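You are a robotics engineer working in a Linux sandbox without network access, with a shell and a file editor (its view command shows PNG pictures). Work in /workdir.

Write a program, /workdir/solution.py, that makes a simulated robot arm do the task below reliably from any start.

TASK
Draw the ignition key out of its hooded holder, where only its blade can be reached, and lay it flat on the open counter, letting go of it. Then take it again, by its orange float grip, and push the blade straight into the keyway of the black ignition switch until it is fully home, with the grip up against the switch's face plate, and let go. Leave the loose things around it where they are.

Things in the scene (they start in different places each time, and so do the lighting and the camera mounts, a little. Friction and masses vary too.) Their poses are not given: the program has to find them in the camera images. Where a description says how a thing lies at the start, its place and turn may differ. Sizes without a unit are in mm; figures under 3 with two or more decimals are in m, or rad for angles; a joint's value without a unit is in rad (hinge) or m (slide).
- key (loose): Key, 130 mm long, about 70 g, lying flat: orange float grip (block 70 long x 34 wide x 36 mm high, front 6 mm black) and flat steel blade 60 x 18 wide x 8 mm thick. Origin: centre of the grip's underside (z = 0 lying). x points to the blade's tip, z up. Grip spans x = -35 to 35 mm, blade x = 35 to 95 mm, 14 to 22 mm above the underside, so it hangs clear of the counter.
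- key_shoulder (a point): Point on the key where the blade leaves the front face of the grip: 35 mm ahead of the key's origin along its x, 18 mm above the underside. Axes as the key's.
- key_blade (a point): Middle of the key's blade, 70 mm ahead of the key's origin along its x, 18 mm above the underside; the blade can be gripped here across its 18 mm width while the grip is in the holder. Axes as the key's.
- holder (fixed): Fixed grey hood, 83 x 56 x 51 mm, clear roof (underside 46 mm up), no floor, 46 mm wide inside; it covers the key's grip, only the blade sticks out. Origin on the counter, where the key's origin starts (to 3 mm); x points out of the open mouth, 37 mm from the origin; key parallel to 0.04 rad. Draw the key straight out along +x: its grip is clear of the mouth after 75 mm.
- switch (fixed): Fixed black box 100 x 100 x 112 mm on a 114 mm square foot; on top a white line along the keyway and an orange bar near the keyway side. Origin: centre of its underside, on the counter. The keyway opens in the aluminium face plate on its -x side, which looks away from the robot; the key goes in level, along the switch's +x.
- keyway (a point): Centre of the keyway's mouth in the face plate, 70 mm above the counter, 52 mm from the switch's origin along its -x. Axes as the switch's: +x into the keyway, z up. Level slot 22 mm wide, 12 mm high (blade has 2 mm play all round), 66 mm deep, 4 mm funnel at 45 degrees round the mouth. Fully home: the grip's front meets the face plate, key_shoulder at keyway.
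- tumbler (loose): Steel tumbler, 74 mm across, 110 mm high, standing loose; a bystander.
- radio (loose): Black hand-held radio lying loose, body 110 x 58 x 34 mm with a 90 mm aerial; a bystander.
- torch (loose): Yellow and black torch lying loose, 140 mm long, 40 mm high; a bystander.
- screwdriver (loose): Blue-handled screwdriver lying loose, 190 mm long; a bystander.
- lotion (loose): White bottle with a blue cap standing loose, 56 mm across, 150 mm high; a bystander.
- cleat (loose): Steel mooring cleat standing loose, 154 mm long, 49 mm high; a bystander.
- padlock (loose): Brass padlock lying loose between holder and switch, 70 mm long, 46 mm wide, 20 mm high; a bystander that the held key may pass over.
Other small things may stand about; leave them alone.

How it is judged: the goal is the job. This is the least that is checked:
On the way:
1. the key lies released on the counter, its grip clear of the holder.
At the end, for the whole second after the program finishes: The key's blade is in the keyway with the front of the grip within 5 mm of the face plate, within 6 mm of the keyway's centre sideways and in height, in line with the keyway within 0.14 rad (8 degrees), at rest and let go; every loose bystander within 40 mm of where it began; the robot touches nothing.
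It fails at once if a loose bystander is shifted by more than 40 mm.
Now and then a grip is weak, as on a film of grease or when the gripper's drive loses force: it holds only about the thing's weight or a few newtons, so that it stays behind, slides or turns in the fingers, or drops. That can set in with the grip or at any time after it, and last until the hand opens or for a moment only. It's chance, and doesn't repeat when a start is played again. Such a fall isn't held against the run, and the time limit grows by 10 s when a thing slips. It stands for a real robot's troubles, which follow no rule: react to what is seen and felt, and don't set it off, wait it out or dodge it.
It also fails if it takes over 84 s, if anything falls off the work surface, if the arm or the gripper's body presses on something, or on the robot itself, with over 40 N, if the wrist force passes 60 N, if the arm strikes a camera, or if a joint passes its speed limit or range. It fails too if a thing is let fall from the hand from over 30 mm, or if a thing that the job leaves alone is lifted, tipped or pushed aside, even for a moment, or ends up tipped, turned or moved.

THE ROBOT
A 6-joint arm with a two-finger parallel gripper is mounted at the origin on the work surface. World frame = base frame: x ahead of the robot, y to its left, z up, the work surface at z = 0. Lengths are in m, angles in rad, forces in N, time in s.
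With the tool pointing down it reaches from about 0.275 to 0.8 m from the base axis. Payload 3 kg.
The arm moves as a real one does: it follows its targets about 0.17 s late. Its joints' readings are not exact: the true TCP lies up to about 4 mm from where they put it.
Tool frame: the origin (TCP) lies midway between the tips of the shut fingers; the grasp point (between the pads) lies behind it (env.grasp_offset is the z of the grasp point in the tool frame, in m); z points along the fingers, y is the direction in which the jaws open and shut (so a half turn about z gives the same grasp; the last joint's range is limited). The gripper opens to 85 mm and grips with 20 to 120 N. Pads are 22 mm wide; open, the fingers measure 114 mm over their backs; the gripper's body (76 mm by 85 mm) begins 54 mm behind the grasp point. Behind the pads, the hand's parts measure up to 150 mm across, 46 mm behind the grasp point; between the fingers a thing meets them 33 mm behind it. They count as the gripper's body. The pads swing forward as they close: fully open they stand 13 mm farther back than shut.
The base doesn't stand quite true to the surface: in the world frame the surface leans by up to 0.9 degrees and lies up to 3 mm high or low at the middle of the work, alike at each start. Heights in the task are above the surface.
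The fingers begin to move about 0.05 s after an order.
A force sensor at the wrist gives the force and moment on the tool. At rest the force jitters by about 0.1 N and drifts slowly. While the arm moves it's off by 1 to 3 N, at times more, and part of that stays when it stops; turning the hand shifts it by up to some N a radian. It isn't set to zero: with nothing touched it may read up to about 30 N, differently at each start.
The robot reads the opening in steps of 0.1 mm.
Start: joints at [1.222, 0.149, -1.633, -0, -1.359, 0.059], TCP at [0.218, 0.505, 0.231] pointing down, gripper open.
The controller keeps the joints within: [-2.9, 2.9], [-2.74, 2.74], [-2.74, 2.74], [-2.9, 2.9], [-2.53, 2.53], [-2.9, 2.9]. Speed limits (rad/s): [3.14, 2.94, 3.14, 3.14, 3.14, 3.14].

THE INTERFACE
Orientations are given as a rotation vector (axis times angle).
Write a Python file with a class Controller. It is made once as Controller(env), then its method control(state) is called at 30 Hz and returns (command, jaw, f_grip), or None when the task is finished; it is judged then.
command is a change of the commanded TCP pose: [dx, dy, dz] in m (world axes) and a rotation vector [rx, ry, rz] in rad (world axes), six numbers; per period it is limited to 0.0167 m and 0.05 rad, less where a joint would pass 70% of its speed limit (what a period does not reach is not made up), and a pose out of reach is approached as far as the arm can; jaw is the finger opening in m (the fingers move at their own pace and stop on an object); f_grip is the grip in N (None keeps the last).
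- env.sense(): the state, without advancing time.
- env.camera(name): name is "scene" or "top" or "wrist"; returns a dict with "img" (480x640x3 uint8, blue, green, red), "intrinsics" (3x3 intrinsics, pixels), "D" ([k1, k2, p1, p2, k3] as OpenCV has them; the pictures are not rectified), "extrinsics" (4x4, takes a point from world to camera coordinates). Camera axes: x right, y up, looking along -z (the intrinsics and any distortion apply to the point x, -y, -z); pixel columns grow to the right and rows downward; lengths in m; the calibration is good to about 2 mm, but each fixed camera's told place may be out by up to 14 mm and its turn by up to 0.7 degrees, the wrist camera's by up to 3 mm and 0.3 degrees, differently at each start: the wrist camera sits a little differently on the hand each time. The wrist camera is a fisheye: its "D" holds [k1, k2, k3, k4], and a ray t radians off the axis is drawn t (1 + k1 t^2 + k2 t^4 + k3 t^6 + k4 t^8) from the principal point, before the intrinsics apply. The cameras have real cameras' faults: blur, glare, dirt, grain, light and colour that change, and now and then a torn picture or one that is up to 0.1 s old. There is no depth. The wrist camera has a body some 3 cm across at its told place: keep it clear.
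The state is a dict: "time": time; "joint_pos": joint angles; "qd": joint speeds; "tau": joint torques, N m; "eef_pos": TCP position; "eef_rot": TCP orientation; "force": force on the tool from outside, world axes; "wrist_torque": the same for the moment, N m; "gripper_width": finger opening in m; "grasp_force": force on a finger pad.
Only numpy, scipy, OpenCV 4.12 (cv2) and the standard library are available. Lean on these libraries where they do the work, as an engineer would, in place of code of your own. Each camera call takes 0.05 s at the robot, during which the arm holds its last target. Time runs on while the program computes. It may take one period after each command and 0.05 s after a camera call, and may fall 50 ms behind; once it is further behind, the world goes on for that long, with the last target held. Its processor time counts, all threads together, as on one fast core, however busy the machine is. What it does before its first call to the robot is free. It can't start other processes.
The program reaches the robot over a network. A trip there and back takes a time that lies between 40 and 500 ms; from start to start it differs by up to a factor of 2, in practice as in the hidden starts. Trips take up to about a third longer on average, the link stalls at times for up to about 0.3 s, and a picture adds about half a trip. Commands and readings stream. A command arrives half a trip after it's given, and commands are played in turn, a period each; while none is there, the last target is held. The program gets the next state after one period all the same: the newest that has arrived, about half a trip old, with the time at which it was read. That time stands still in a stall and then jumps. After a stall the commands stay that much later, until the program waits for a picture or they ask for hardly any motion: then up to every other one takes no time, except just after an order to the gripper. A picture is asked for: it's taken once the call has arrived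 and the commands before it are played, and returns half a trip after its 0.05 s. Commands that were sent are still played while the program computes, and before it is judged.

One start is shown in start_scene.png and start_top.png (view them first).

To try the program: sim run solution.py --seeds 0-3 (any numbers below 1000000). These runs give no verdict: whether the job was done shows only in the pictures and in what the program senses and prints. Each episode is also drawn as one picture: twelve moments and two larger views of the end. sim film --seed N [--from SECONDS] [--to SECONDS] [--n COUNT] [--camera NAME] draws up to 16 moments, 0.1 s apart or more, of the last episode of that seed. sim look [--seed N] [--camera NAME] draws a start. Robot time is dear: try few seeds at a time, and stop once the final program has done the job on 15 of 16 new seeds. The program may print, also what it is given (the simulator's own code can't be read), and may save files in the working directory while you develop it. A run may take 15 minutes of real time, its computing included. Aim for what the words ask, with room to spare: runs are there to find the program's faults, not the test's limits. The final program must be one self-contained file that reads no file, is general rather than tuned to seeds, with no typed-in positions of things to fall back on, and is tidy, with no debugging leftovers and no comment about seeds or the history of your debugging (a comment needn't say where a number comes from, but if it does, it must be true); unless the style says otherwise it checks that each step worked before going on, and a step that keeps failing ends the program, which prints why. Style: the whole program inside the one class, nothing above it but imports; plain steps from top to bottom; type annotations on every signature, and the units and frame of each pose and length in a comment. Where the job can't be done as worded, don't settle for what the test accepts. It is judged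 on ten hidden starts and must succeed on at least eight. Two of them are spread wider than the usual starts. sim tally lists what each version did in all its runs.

View /workdir/start_scene.png

View /workdir/start_top.png

```bash
cd /workdir; ls -la; sim --help; sim run --help; sim look --help; sim film --help; nproc; python3 -V
```

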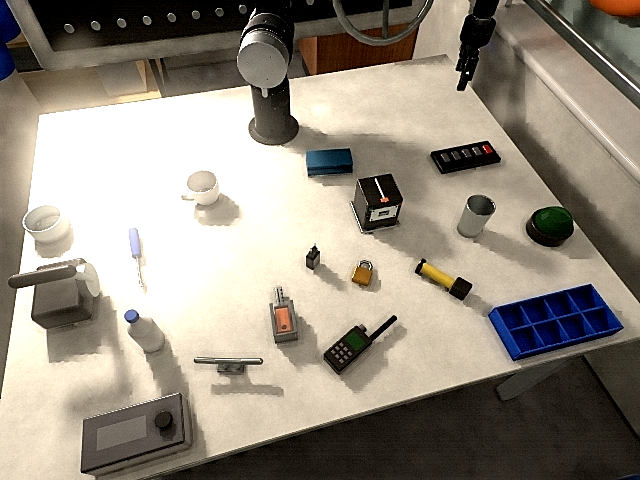

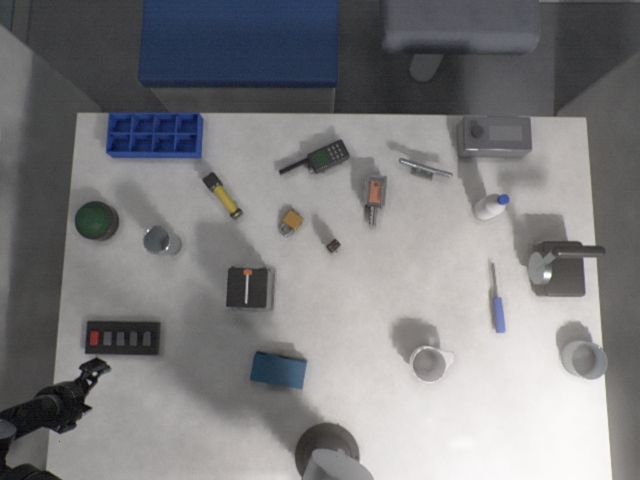

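```text
total 844
drwxr-xr-x  3 agent agent   4096 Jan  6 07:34 .
drwxr-xr-x 23 root  root    4096 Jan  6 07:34 ..
drwxr-xr-x  2 agent agent   4096 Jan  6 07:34 pics
-rw-r--r--  1 agent agent 488225 Jan  1  1970 start_scene.png
-rw-r--r--  1 agent agent 360325 Jan  1  1970 start_top.png
usage: sim [-h] {run,look,film,tally} ...

positional arguments:
  {run,look,film,tally}

options:
  -h, --help            show this help message and exit
usage: sim run [-h] [--seeds SEEDS] [--film] program

positional arguments:
  program

options:
  -h, --help     show this help message and exit
  --seeds SEEDS
  --film
usage: sim look [-h] [--seed SEED] [--camera CAMERA]

options:
  -h, --help       show this help message and exit
  --seed SEED
  --camera CAMERA
usage: sim film [-h] [--seed SEED] [--from START] [--to STOP] [--n N]
                [--camera CAMERA]

options:
  -h, --help       show this help message and exit
  --seed SEED
  --from START
  --to STOP
  --n N
  --camera CAMERA
4
Python 3.13.15
```

```bash
cd /workdir; for s in 1 2 3 4 5 6; do sim look --seed $s --camera top; done; sim look --seed 1 --camera wrist; sim look --seed 1; ls pics; sim tally
```

```text
picture: /workdir/pics/look_1.png
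picture: /workdir/pics/look_2.png
picture: /workdir/pics/look_3.png
picture: /workdir/pics/look_4.png
picture: /workdir/pics/look_5.png
picture: /workdir/pics/look_6.png
picture: /workdir/pics/look_7.png
picture: /workdir/pics/look_8.png
look_1.png
look_2.png
look_3.png
look_4.png
look_5.png
look_6.png
look_7.png
look_8.png
no runs yet
```

```bash
cd /workdir; python3 -c "
import cv2,numpy as np
I=[cv2.imread(f'pics/look_{i}.png') for i in range(1,9)]
print([i.shape for i in I])
cv2.imwrite('m.png',np.vstack([np.hstack(I[i:i+2]) for i in (0,2,4,6)]))
"
```

View /workdir/m.png

```text
[(480, 640, 3), (480, 640, 3), (480, 640, 3), (480, 640, 3), (480, 640, 3), (480, 640, 3), (480, 640, 3), (480, 640, 3)]
```

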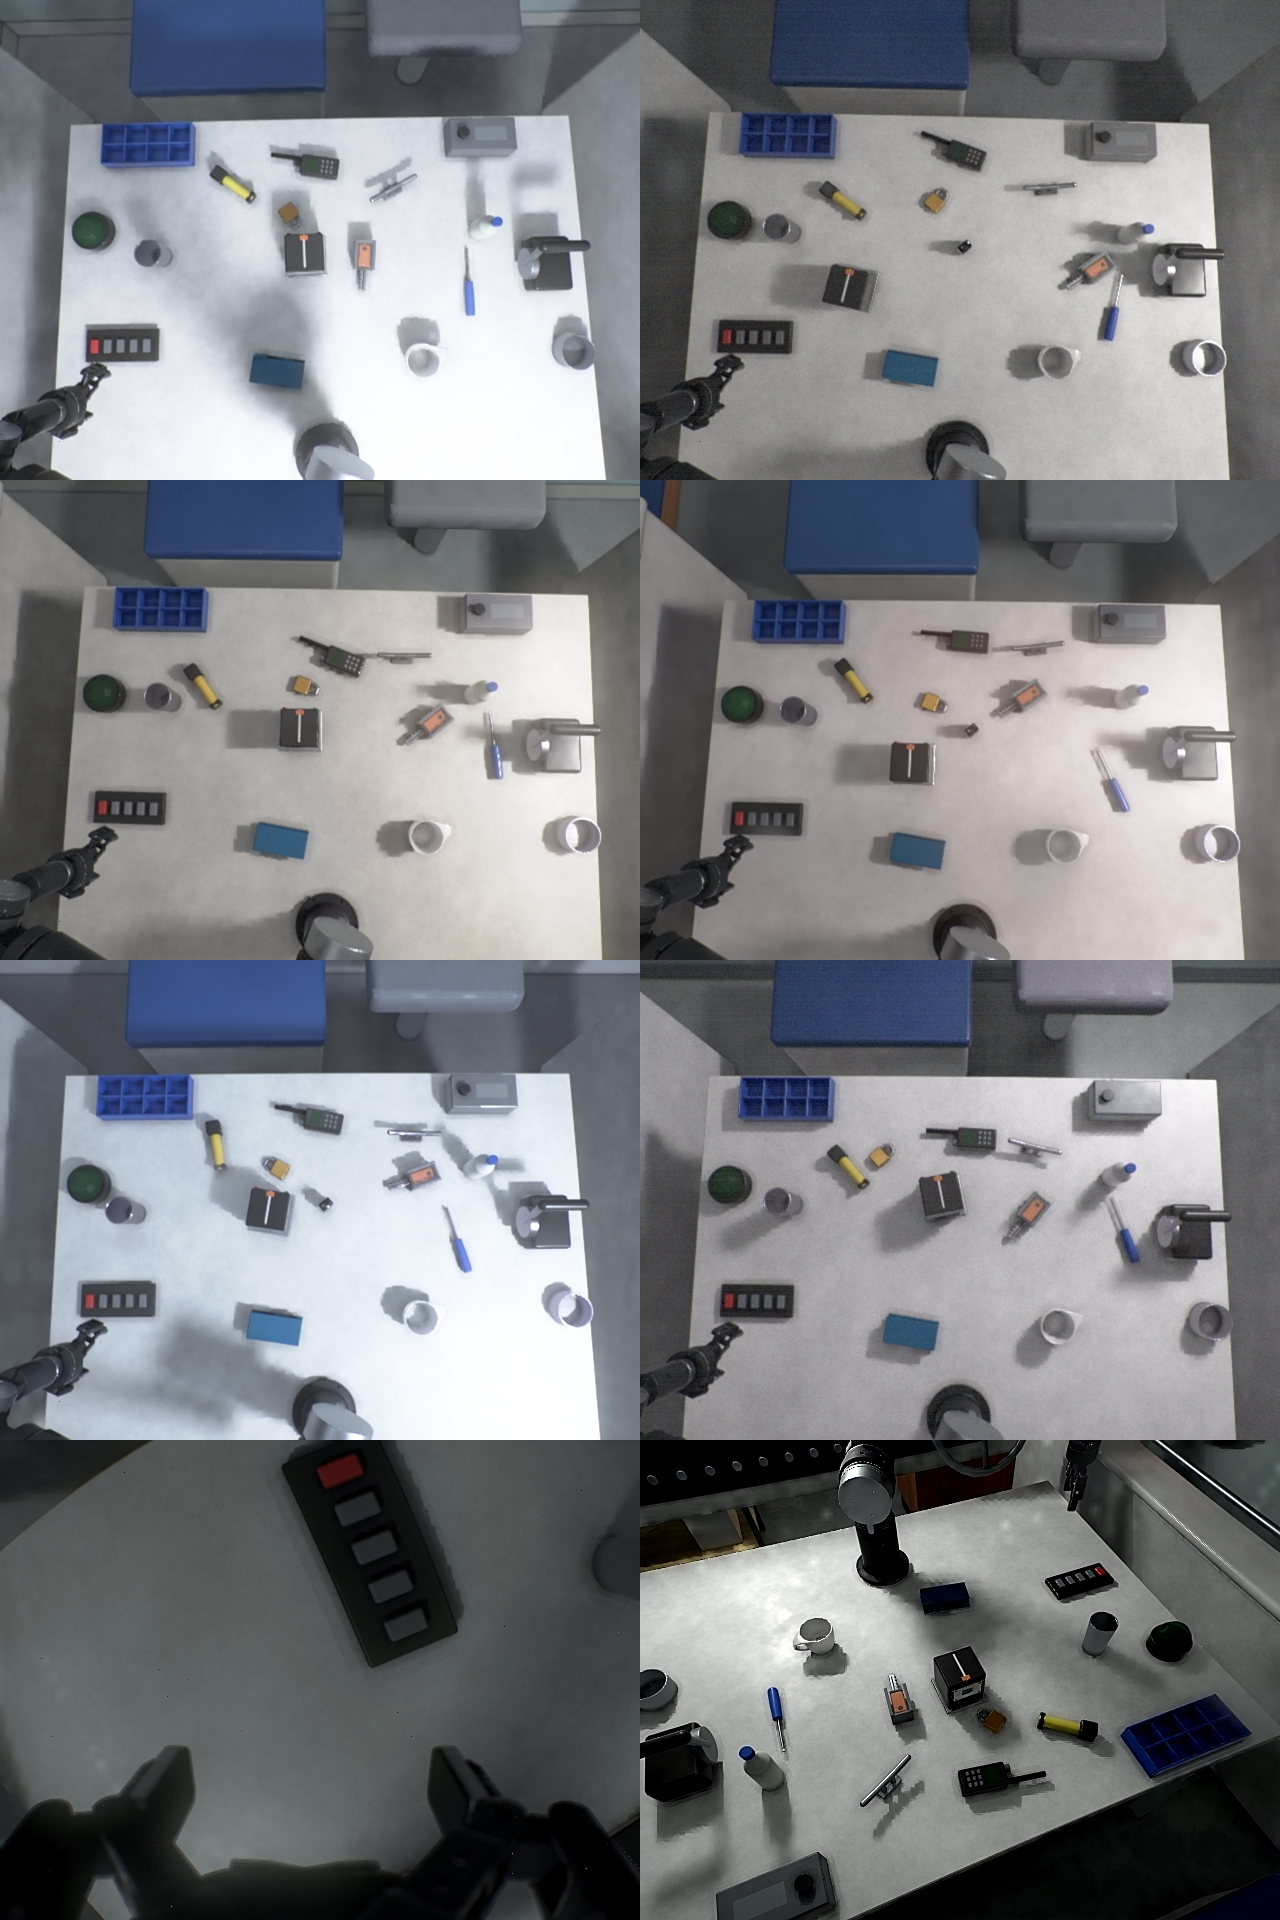

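```bash
cd /workdir; mkdir -p d; cat > p0.py <<'E'
import numpy as np, cv2, pickle, time, os
class Controller:
    def __init__(s, env):
        s.env=env; s.n=0
        np.set_printoptions(precision=4,suppress=True)
        print([a for a in dir(env) if not a.startswith('__')], env.grasp_offset)
    def control(s, st):
        if s.n==0:
            print(st)
            out={'st':st}
            for c in ('scene','top','wrist'):
                r=s.env.camera(c); out[c]=r
                print(c,{k:v for k,v in r.items() if k!='img'}, s.env.sense()['time'])
            k=len(os.listdir('d'))
            pickle.dump(out,open(f'd/p0_{k}.pk','wb'))
        s.n+=1
        if s.n<12: print(st['time'],st['eef_pos'],st['force'])
        if s.n>12: return None
        return np.zeros(6),0.085,None
E
sim run p0.py --seeds 0; ls d pics
```

```text
seed 0: ran (2.48 s)
  peaks (forces smoothed over 0.04 s; joint_speed as a share of its limit): {'wrist_N': 0.03, 'joint_speed': 0.0}
  printed:
    ['IKError', 'camera', 'grasp_offset', 'sense'] -0.0187
    {'time': 0.0, 'joint_pos': array([ 1.2219,  0.1496, -1.6335,  0.0001, -1.3595,  0.0588]), 'qd': array([ 0.0011, -0.0007, -0.0014, -0.0005, -0.0021, -0.0002]), 'tau': array([  0.3832, -25.3064,  20.1154,  -0.6819,  -0.0178,   0.0056]), 'eef_pos': array([0.218 , 0.5047, 0.2308]), 'eef_rot': array([ 2.6248,  1.7253, -0.0013]), 'force': array([  3.7717,   7.2625, -12.1656]), 'wrist_torque': array([ 0.1759, -0.2196, -0.0751]), 'grasp_force': 0.0, 'gripper_width': 0.08534599999999999}
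    scene {'intrinsics': array([[413.4,   0. , 314.8],
           [  0. , 413.4, 247.5],
           [  0. ,   0. ,   1. ]]), 'D': array([0.05, 0.  , 0.  , 0.  , 0.  ]), 'extrinsics': array([[ 0.3319,  0.9433,  0.009 , -0.2055],
           [-0.8074,  0.2791,  0.5197,  0.4103],
           [ 0.4877, -0.1798,  0.8543, -1.3866],
           [ 0.    ,  0.    ,  0.    ,  1.    ]])} 0.1833
    top {'intrinsics': array([[433.78,   0.  , 318.95],
           [  0.  , 433.28, 238.38],
           [  0.  ,   0.  ,   1.  ]]), 'D': array([-0.0547,  0.0615,  0.0004,  0.0008, -0.0205]), 'extrinsics': array([[-0.0131, -0.9999,  0.0043,  0.0111],
           [ 0.991 , -0.0124,  0.1333, -0.5848],
           [-0.1332,  0.006 ,  0.9911, -1.1344],
           [ 0.    ,  0.    ,  0.    ,  1.    ]])} 0.4167
    wrist {'intrinsics': array([[419.3,   0. , 319.5],
           [  0. , 419. , 239.5],
           [  0. ,   0. ,   1. ]]), 'D': array([-0.012,  0.   ,  0.   ,  0.   ]), 'extrinsics': array([[ 0.9179, -0.3968,  0.0001, -0.0017],
           [ 0.3817,  0.883 , -0.2731, -0.4933],
           [ 0.1083,  0.2507,  0.962 , -0.5284],
           [ 0.    ,  0.    ,  0.    ,  1.    ]])} 0.65
    0.0 [0.218  0.5047 0.2308] [  3.7717   7.2625 -12.1656]
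    0.6833 [0.218  0.5047 0.2308] [  3.7474   7.1266 -12.0747]
    0.7167 [0.218  0.5047 0.2308] [  3.7847   7.347  -12.0987]
    0.7417 [0.218  0.5047 0.2308] [  3.8458   7.3607 -12.3016]
    0.7833 [0.218  0.5047 0.2307] [  3.6085   7.4638 -12.18  ]
    0.8167 [0.218  0.5047 0.2307] [  3.7112   7.0228 -12.2541]
    0.85 [0.218  0.5047 0.2308] [  3.7531   7.2201 -12.1499]
    0.8833 [0.218  0.5047 0.2308] [  3.7099   7.3174 -12.1077]
    0.9167 [0.218  0.5047 0.2307] [  3.8765   7.4369 -12.1078]
    0.95 [0.218  0.5047 0.2308] [  3.7444   7.0344 -12.0513]
    0.9833 [0.218  0.5047 0.2307] [  3.7876   7.2973 -12.1324]
seed 0 drawn, picture: /workdir/pics/film_1_0.png
1 run
d:
p0_0.pk

pics:
film_1_0.png
look_1.png
look_2.png
look_3.png
look_4.png
look_5.png
look_6.png
look_7.png
look_8.png
```

```bash
cd /workdir; cat > a.py <<'E'
import pickle,numpy as np
from scipy.spatial.transform import Rotation as R
np.set_printoptions(precision=4,suppress=True)
o=pickle.load(open('d/p0_0.pk','rb'));st=o['st']
T=np.eye(4);T[:3,:3]=R.from_rotvec(st['eef_rot']).as_matrix();T[:3,3]=st['eef_pos']
print(T);print(np.linalg.inv(T)@np.linalg.inv(o['wrist']['extrinsics']))
for c in('top','scene'):print(np.linalg.inv(o[c]['extrinsics']))
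import cv2
def bp(c,u,v,z):
    r=o[c];x=cv2.undistortPoints(np.array([[[u,v]]],float),r['intrinsics'],r['D'])[0,0]
    W=np.linalg.inv(r['extrinsics']);d=W[:3,:3]@[x[0],-x[1],-1];return W[:3,3]+d*(z-W[2,3])/d[2]
cv2.imwrite('m.png',np.hstack([o['top']['img'],o['wrist']['img']]))
for p in [(375,190,.036),(247,285,.112),(450,270,.036),(210,285,.112),(77,113,0),(586,118,0),(425,360,.08),(490,205,.15)]:print(p,bp('top',*p))
E
python3 a.py
```

View /workdir/pics/film_1_0.png

```text
[[ 0.3966  0.918  -0.0004  0.218 ]
 [ 0.918  -0.3966 -0.0009  0.5047]
 [-0.001  -0.     -1.      0.2308]
 [ 0.      0.      0.      1.    ]]
[[-0.0002  0.9622  0.2722  0.0689]
 [ 1.      0.0003 -0.      0.0018]
 [-0.0001  0.2722 -0.9622 -0.1428]
 [ 0.      0.      0.      1.    ]]
[[-0.0131  0.991  -0.1332  0.4285]
 [-0.9999 -0.0124  0.006   0.0107]
 [ 0.0043  0.1333  0.9911  1.2021]
 [ 0.      0.      0.      1.    ]]
[[ 0.3319 -0.8074  0.4877  1.0758]
 [ 0.9433  0.2791 -0.1798 -0.17  ]
 [ 0.009   0.5197  0.8543  0.9732]
 [ 0.      0.      0.      1.    ]]
(375, 190, 0.036) [ 0.7182 -0.1528  0.036 ]
(247, 285, 0.112) [0.4595 0.1858 0.112 ]
(450, 270, 0.036) [ 0.4946 -0.3491  0.036 ]
(210, 285, 0.112) [0.4605 0.2788 0.112 ]
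(77, 113, 0) [0.9724 0.7119 0.    ]
(586, 118, 0) [ 0.9398 -0.7898  0.    ]
(425, 360, 0.08) [ 0.265  -0.2605  0.08  ]
(490, 205, 0.15) [ 0.6488 -0.4233  0.15  ]
```

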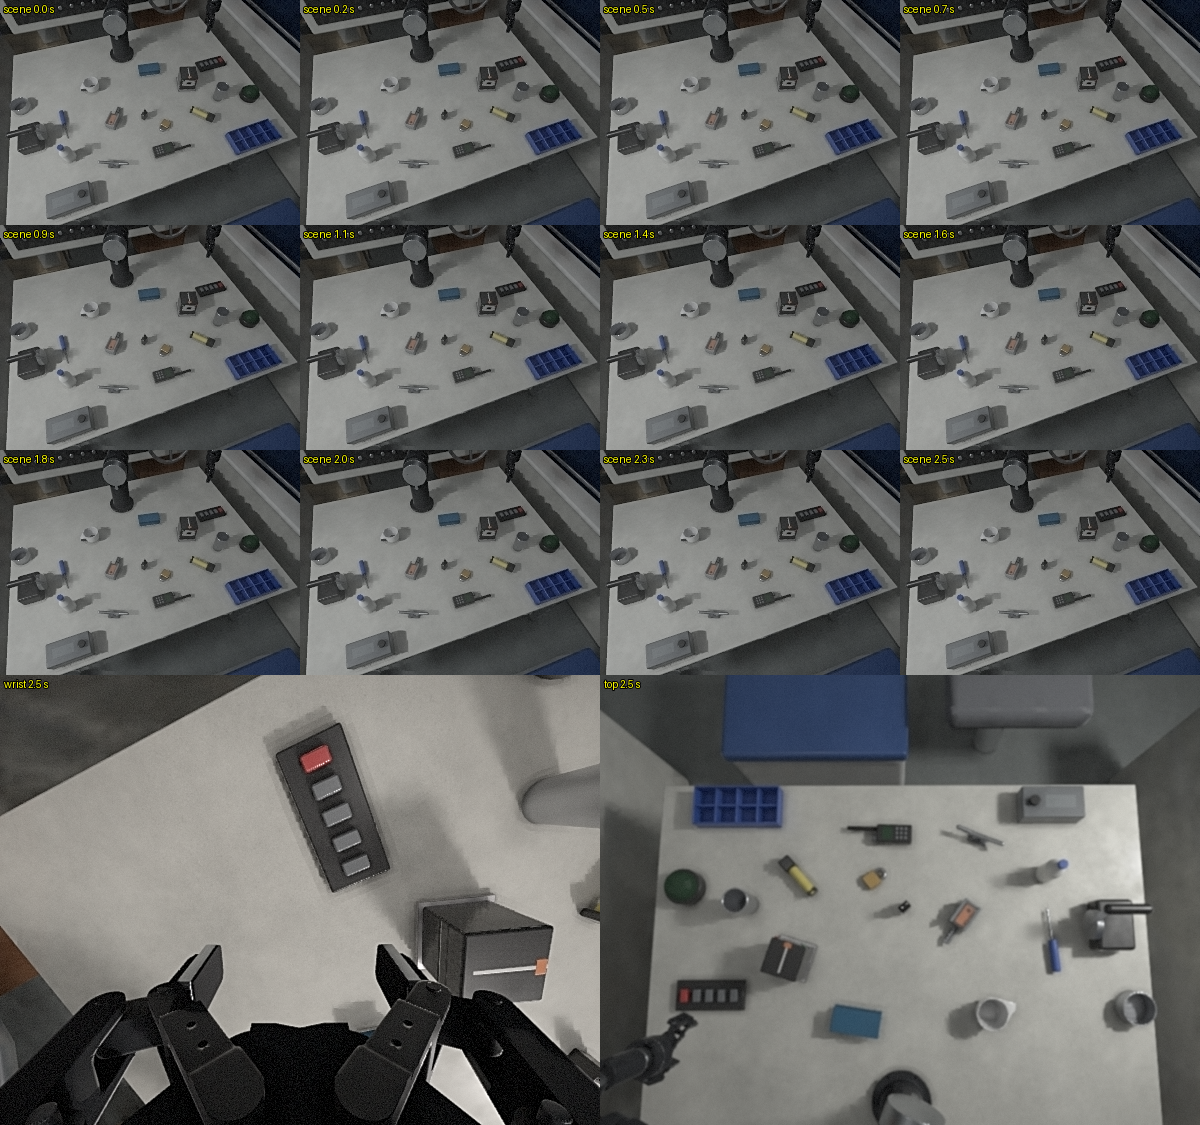

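```bash
cd /workdir; mkdir -p L; for s in $(seq 0 47); do p=$(sim look --seed $s --camera top | awk '{print $2}'); mv $p L/t$s.png; done; python3 -c "
import cv2,numpy as np
I=[cv2.imread(f'L/t{i}.png')[100:400,110:560] for i in range(48)]
cv2.imwrite('m.png',np.vstack([np.hstack(I[i:i+4]) for i in range(7,27,4)]))
cv2.imwrite('m2.png',np.vstack([np.hstack(I[i:i+4]) for i in range(28,48,4)]))
"
```

View /workdir/m.png

View /workdir/m2.png

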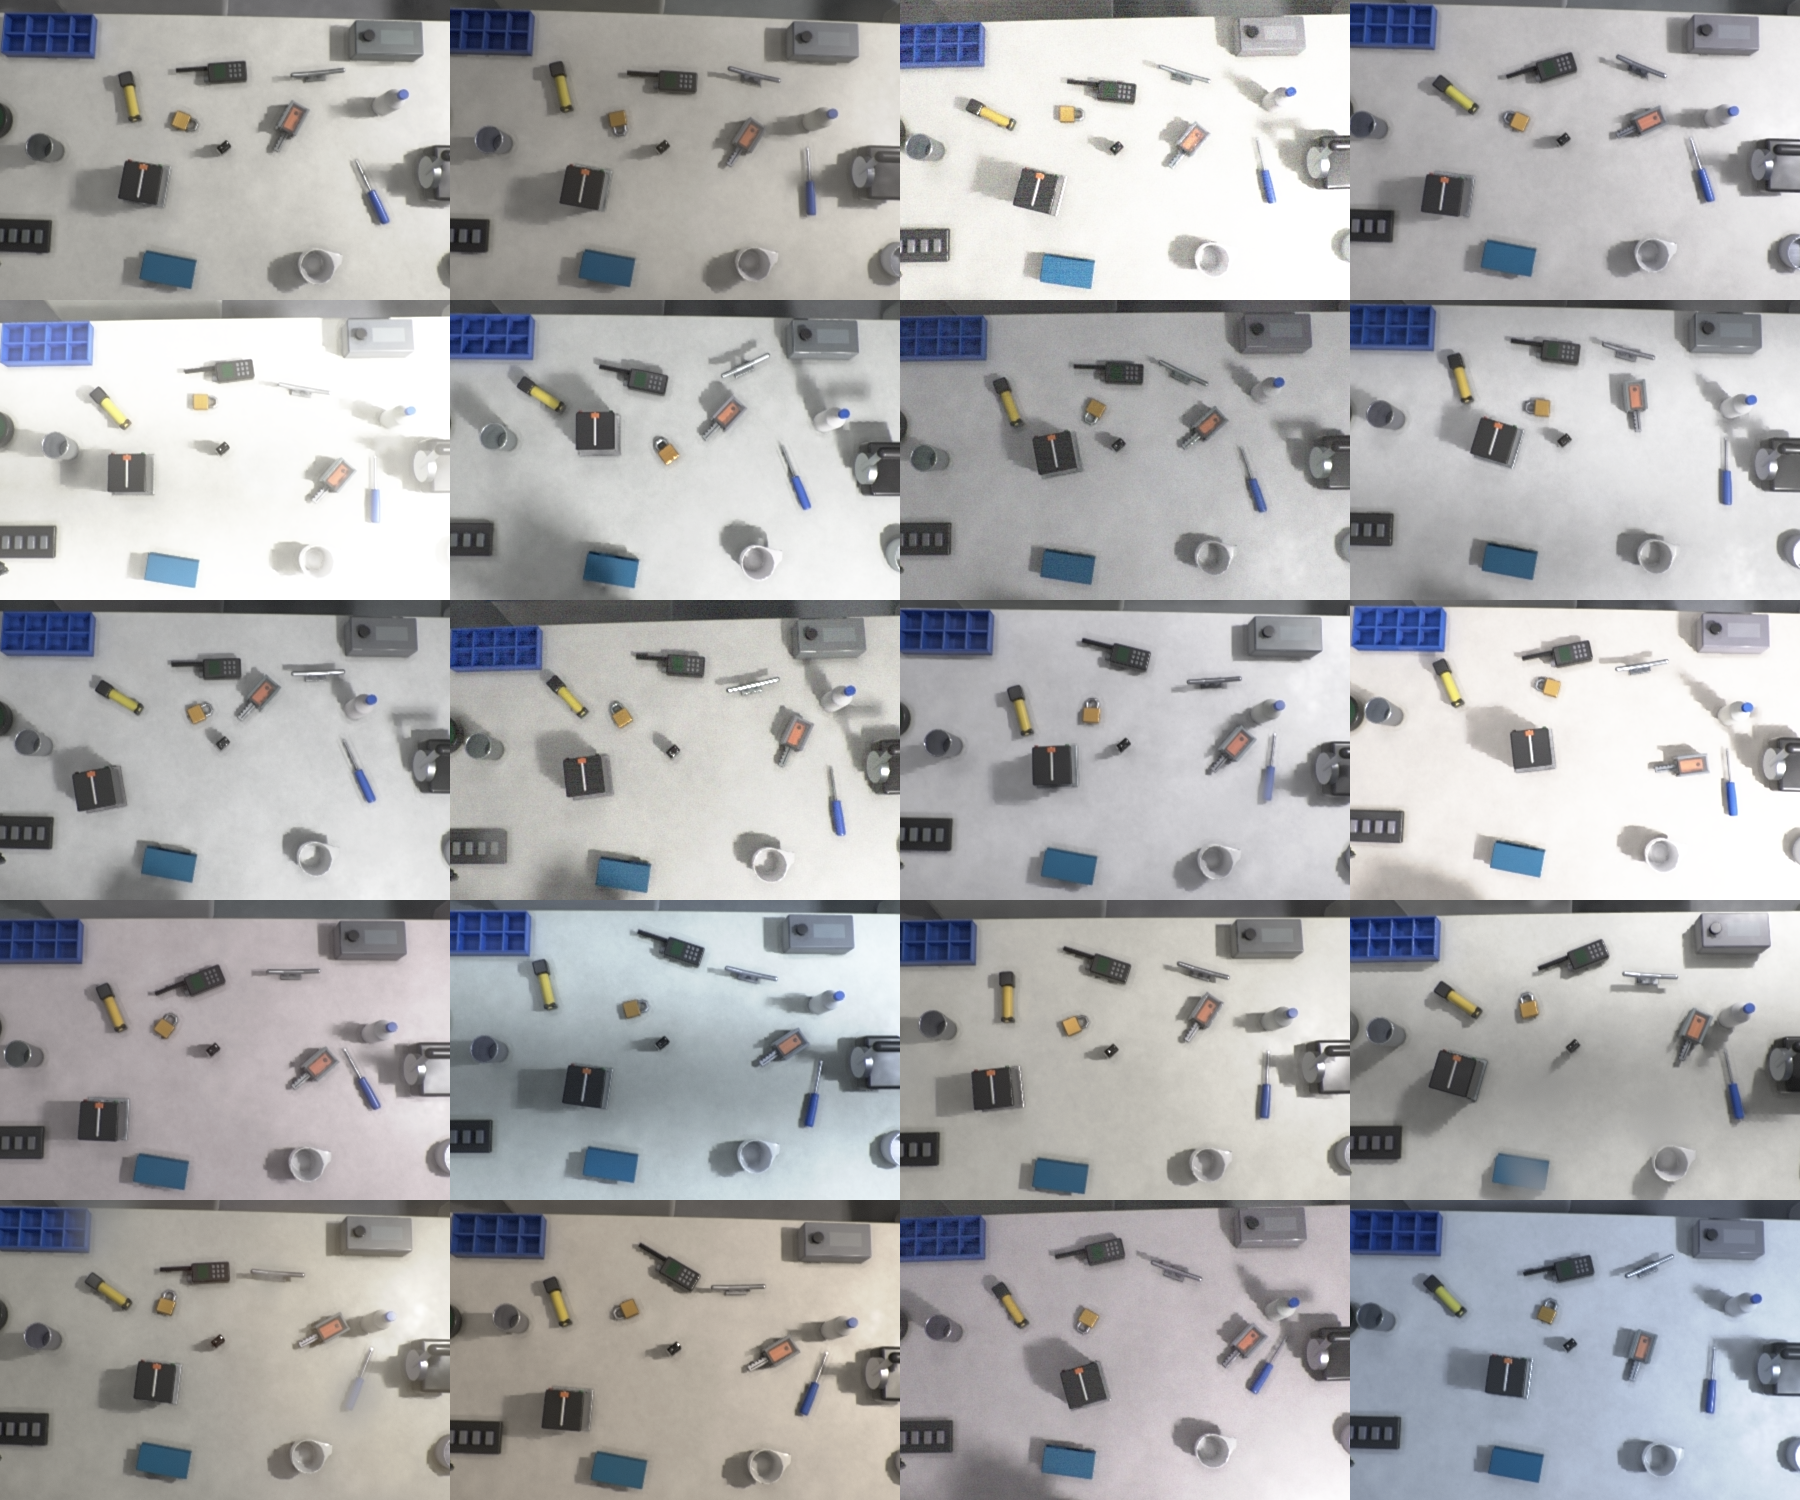

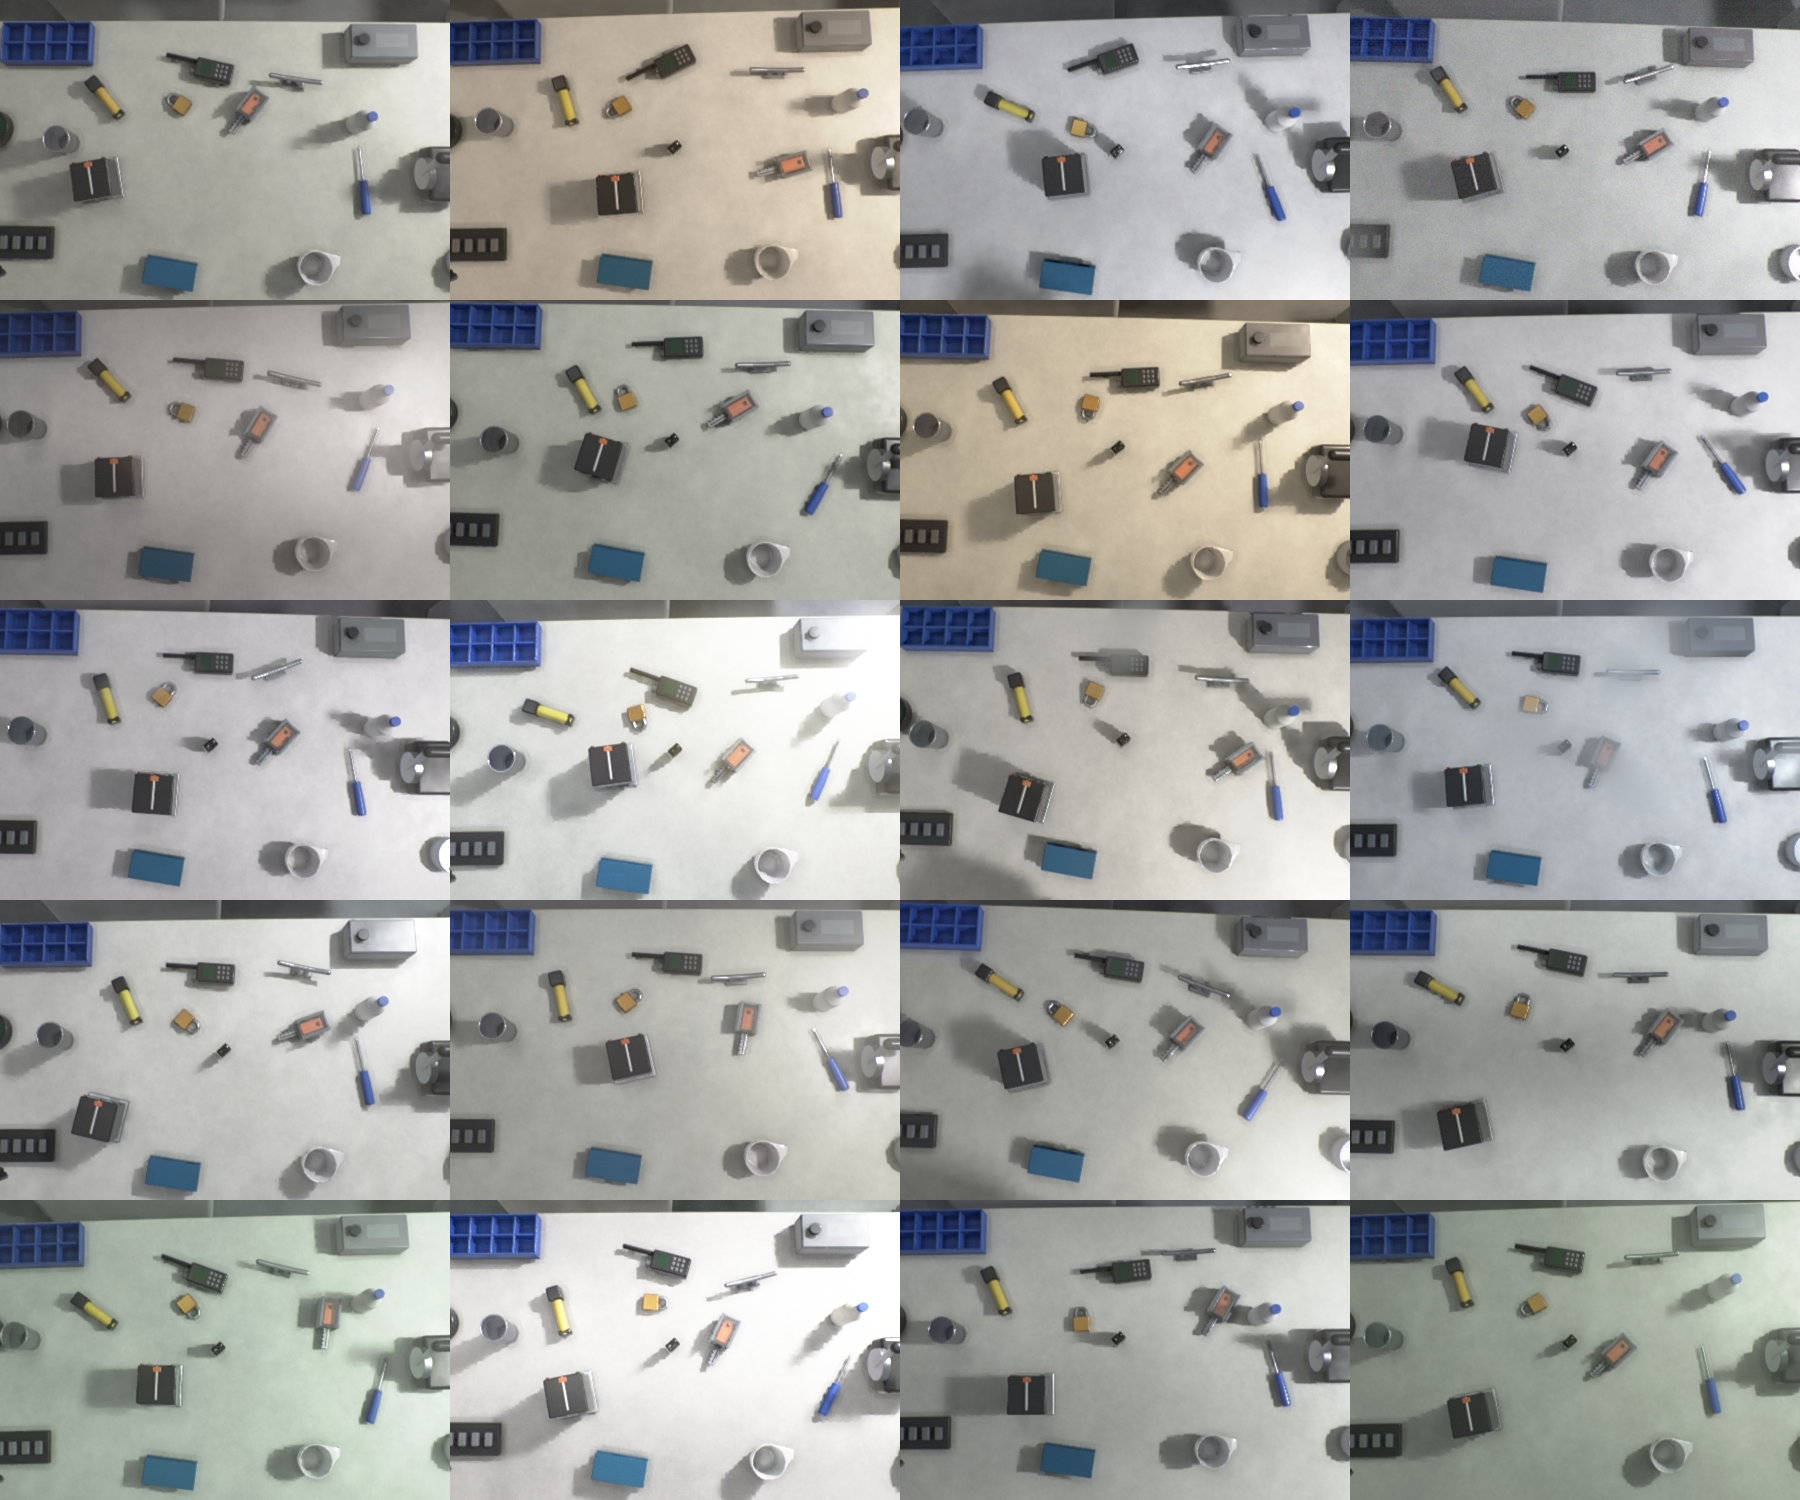

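```bash
cd /workdir; cat > a.py <<'E'
import pickle,numpy as np,cv2,time
o=pickle.load(open('d/p0_0.pk','rb'))
out=[];
for i in [0,2,9,11,29,34,39,44,45,47]:
    im=cv2.imread(f'L/t{i}.png');f=im.astype(np.float32)
    w=np.median(f[120:460,100:560].reshape(-1,3),0);f=cv2.GaussianBlur(f/w,(0,0),1)
    B,G,R=cv2.split(f)
    s=np.minimum((R-G)-(G-B)*.8,4*(G-B))/(R+.2)
    out.append(np.hstack([im[130:380,70:520],cv2.cvtColor(np.clip(s*700,0,255).astype(np.uint8),cv2.COLOR_GRAY2BGR)[130:380,70:520]]))
cv2.imwrite('m.png',np.vstack([np.hstack(out[i:i+2]) for i in range(0,10,2)]))
E
python3 a.py
```

View /workdir/m.png

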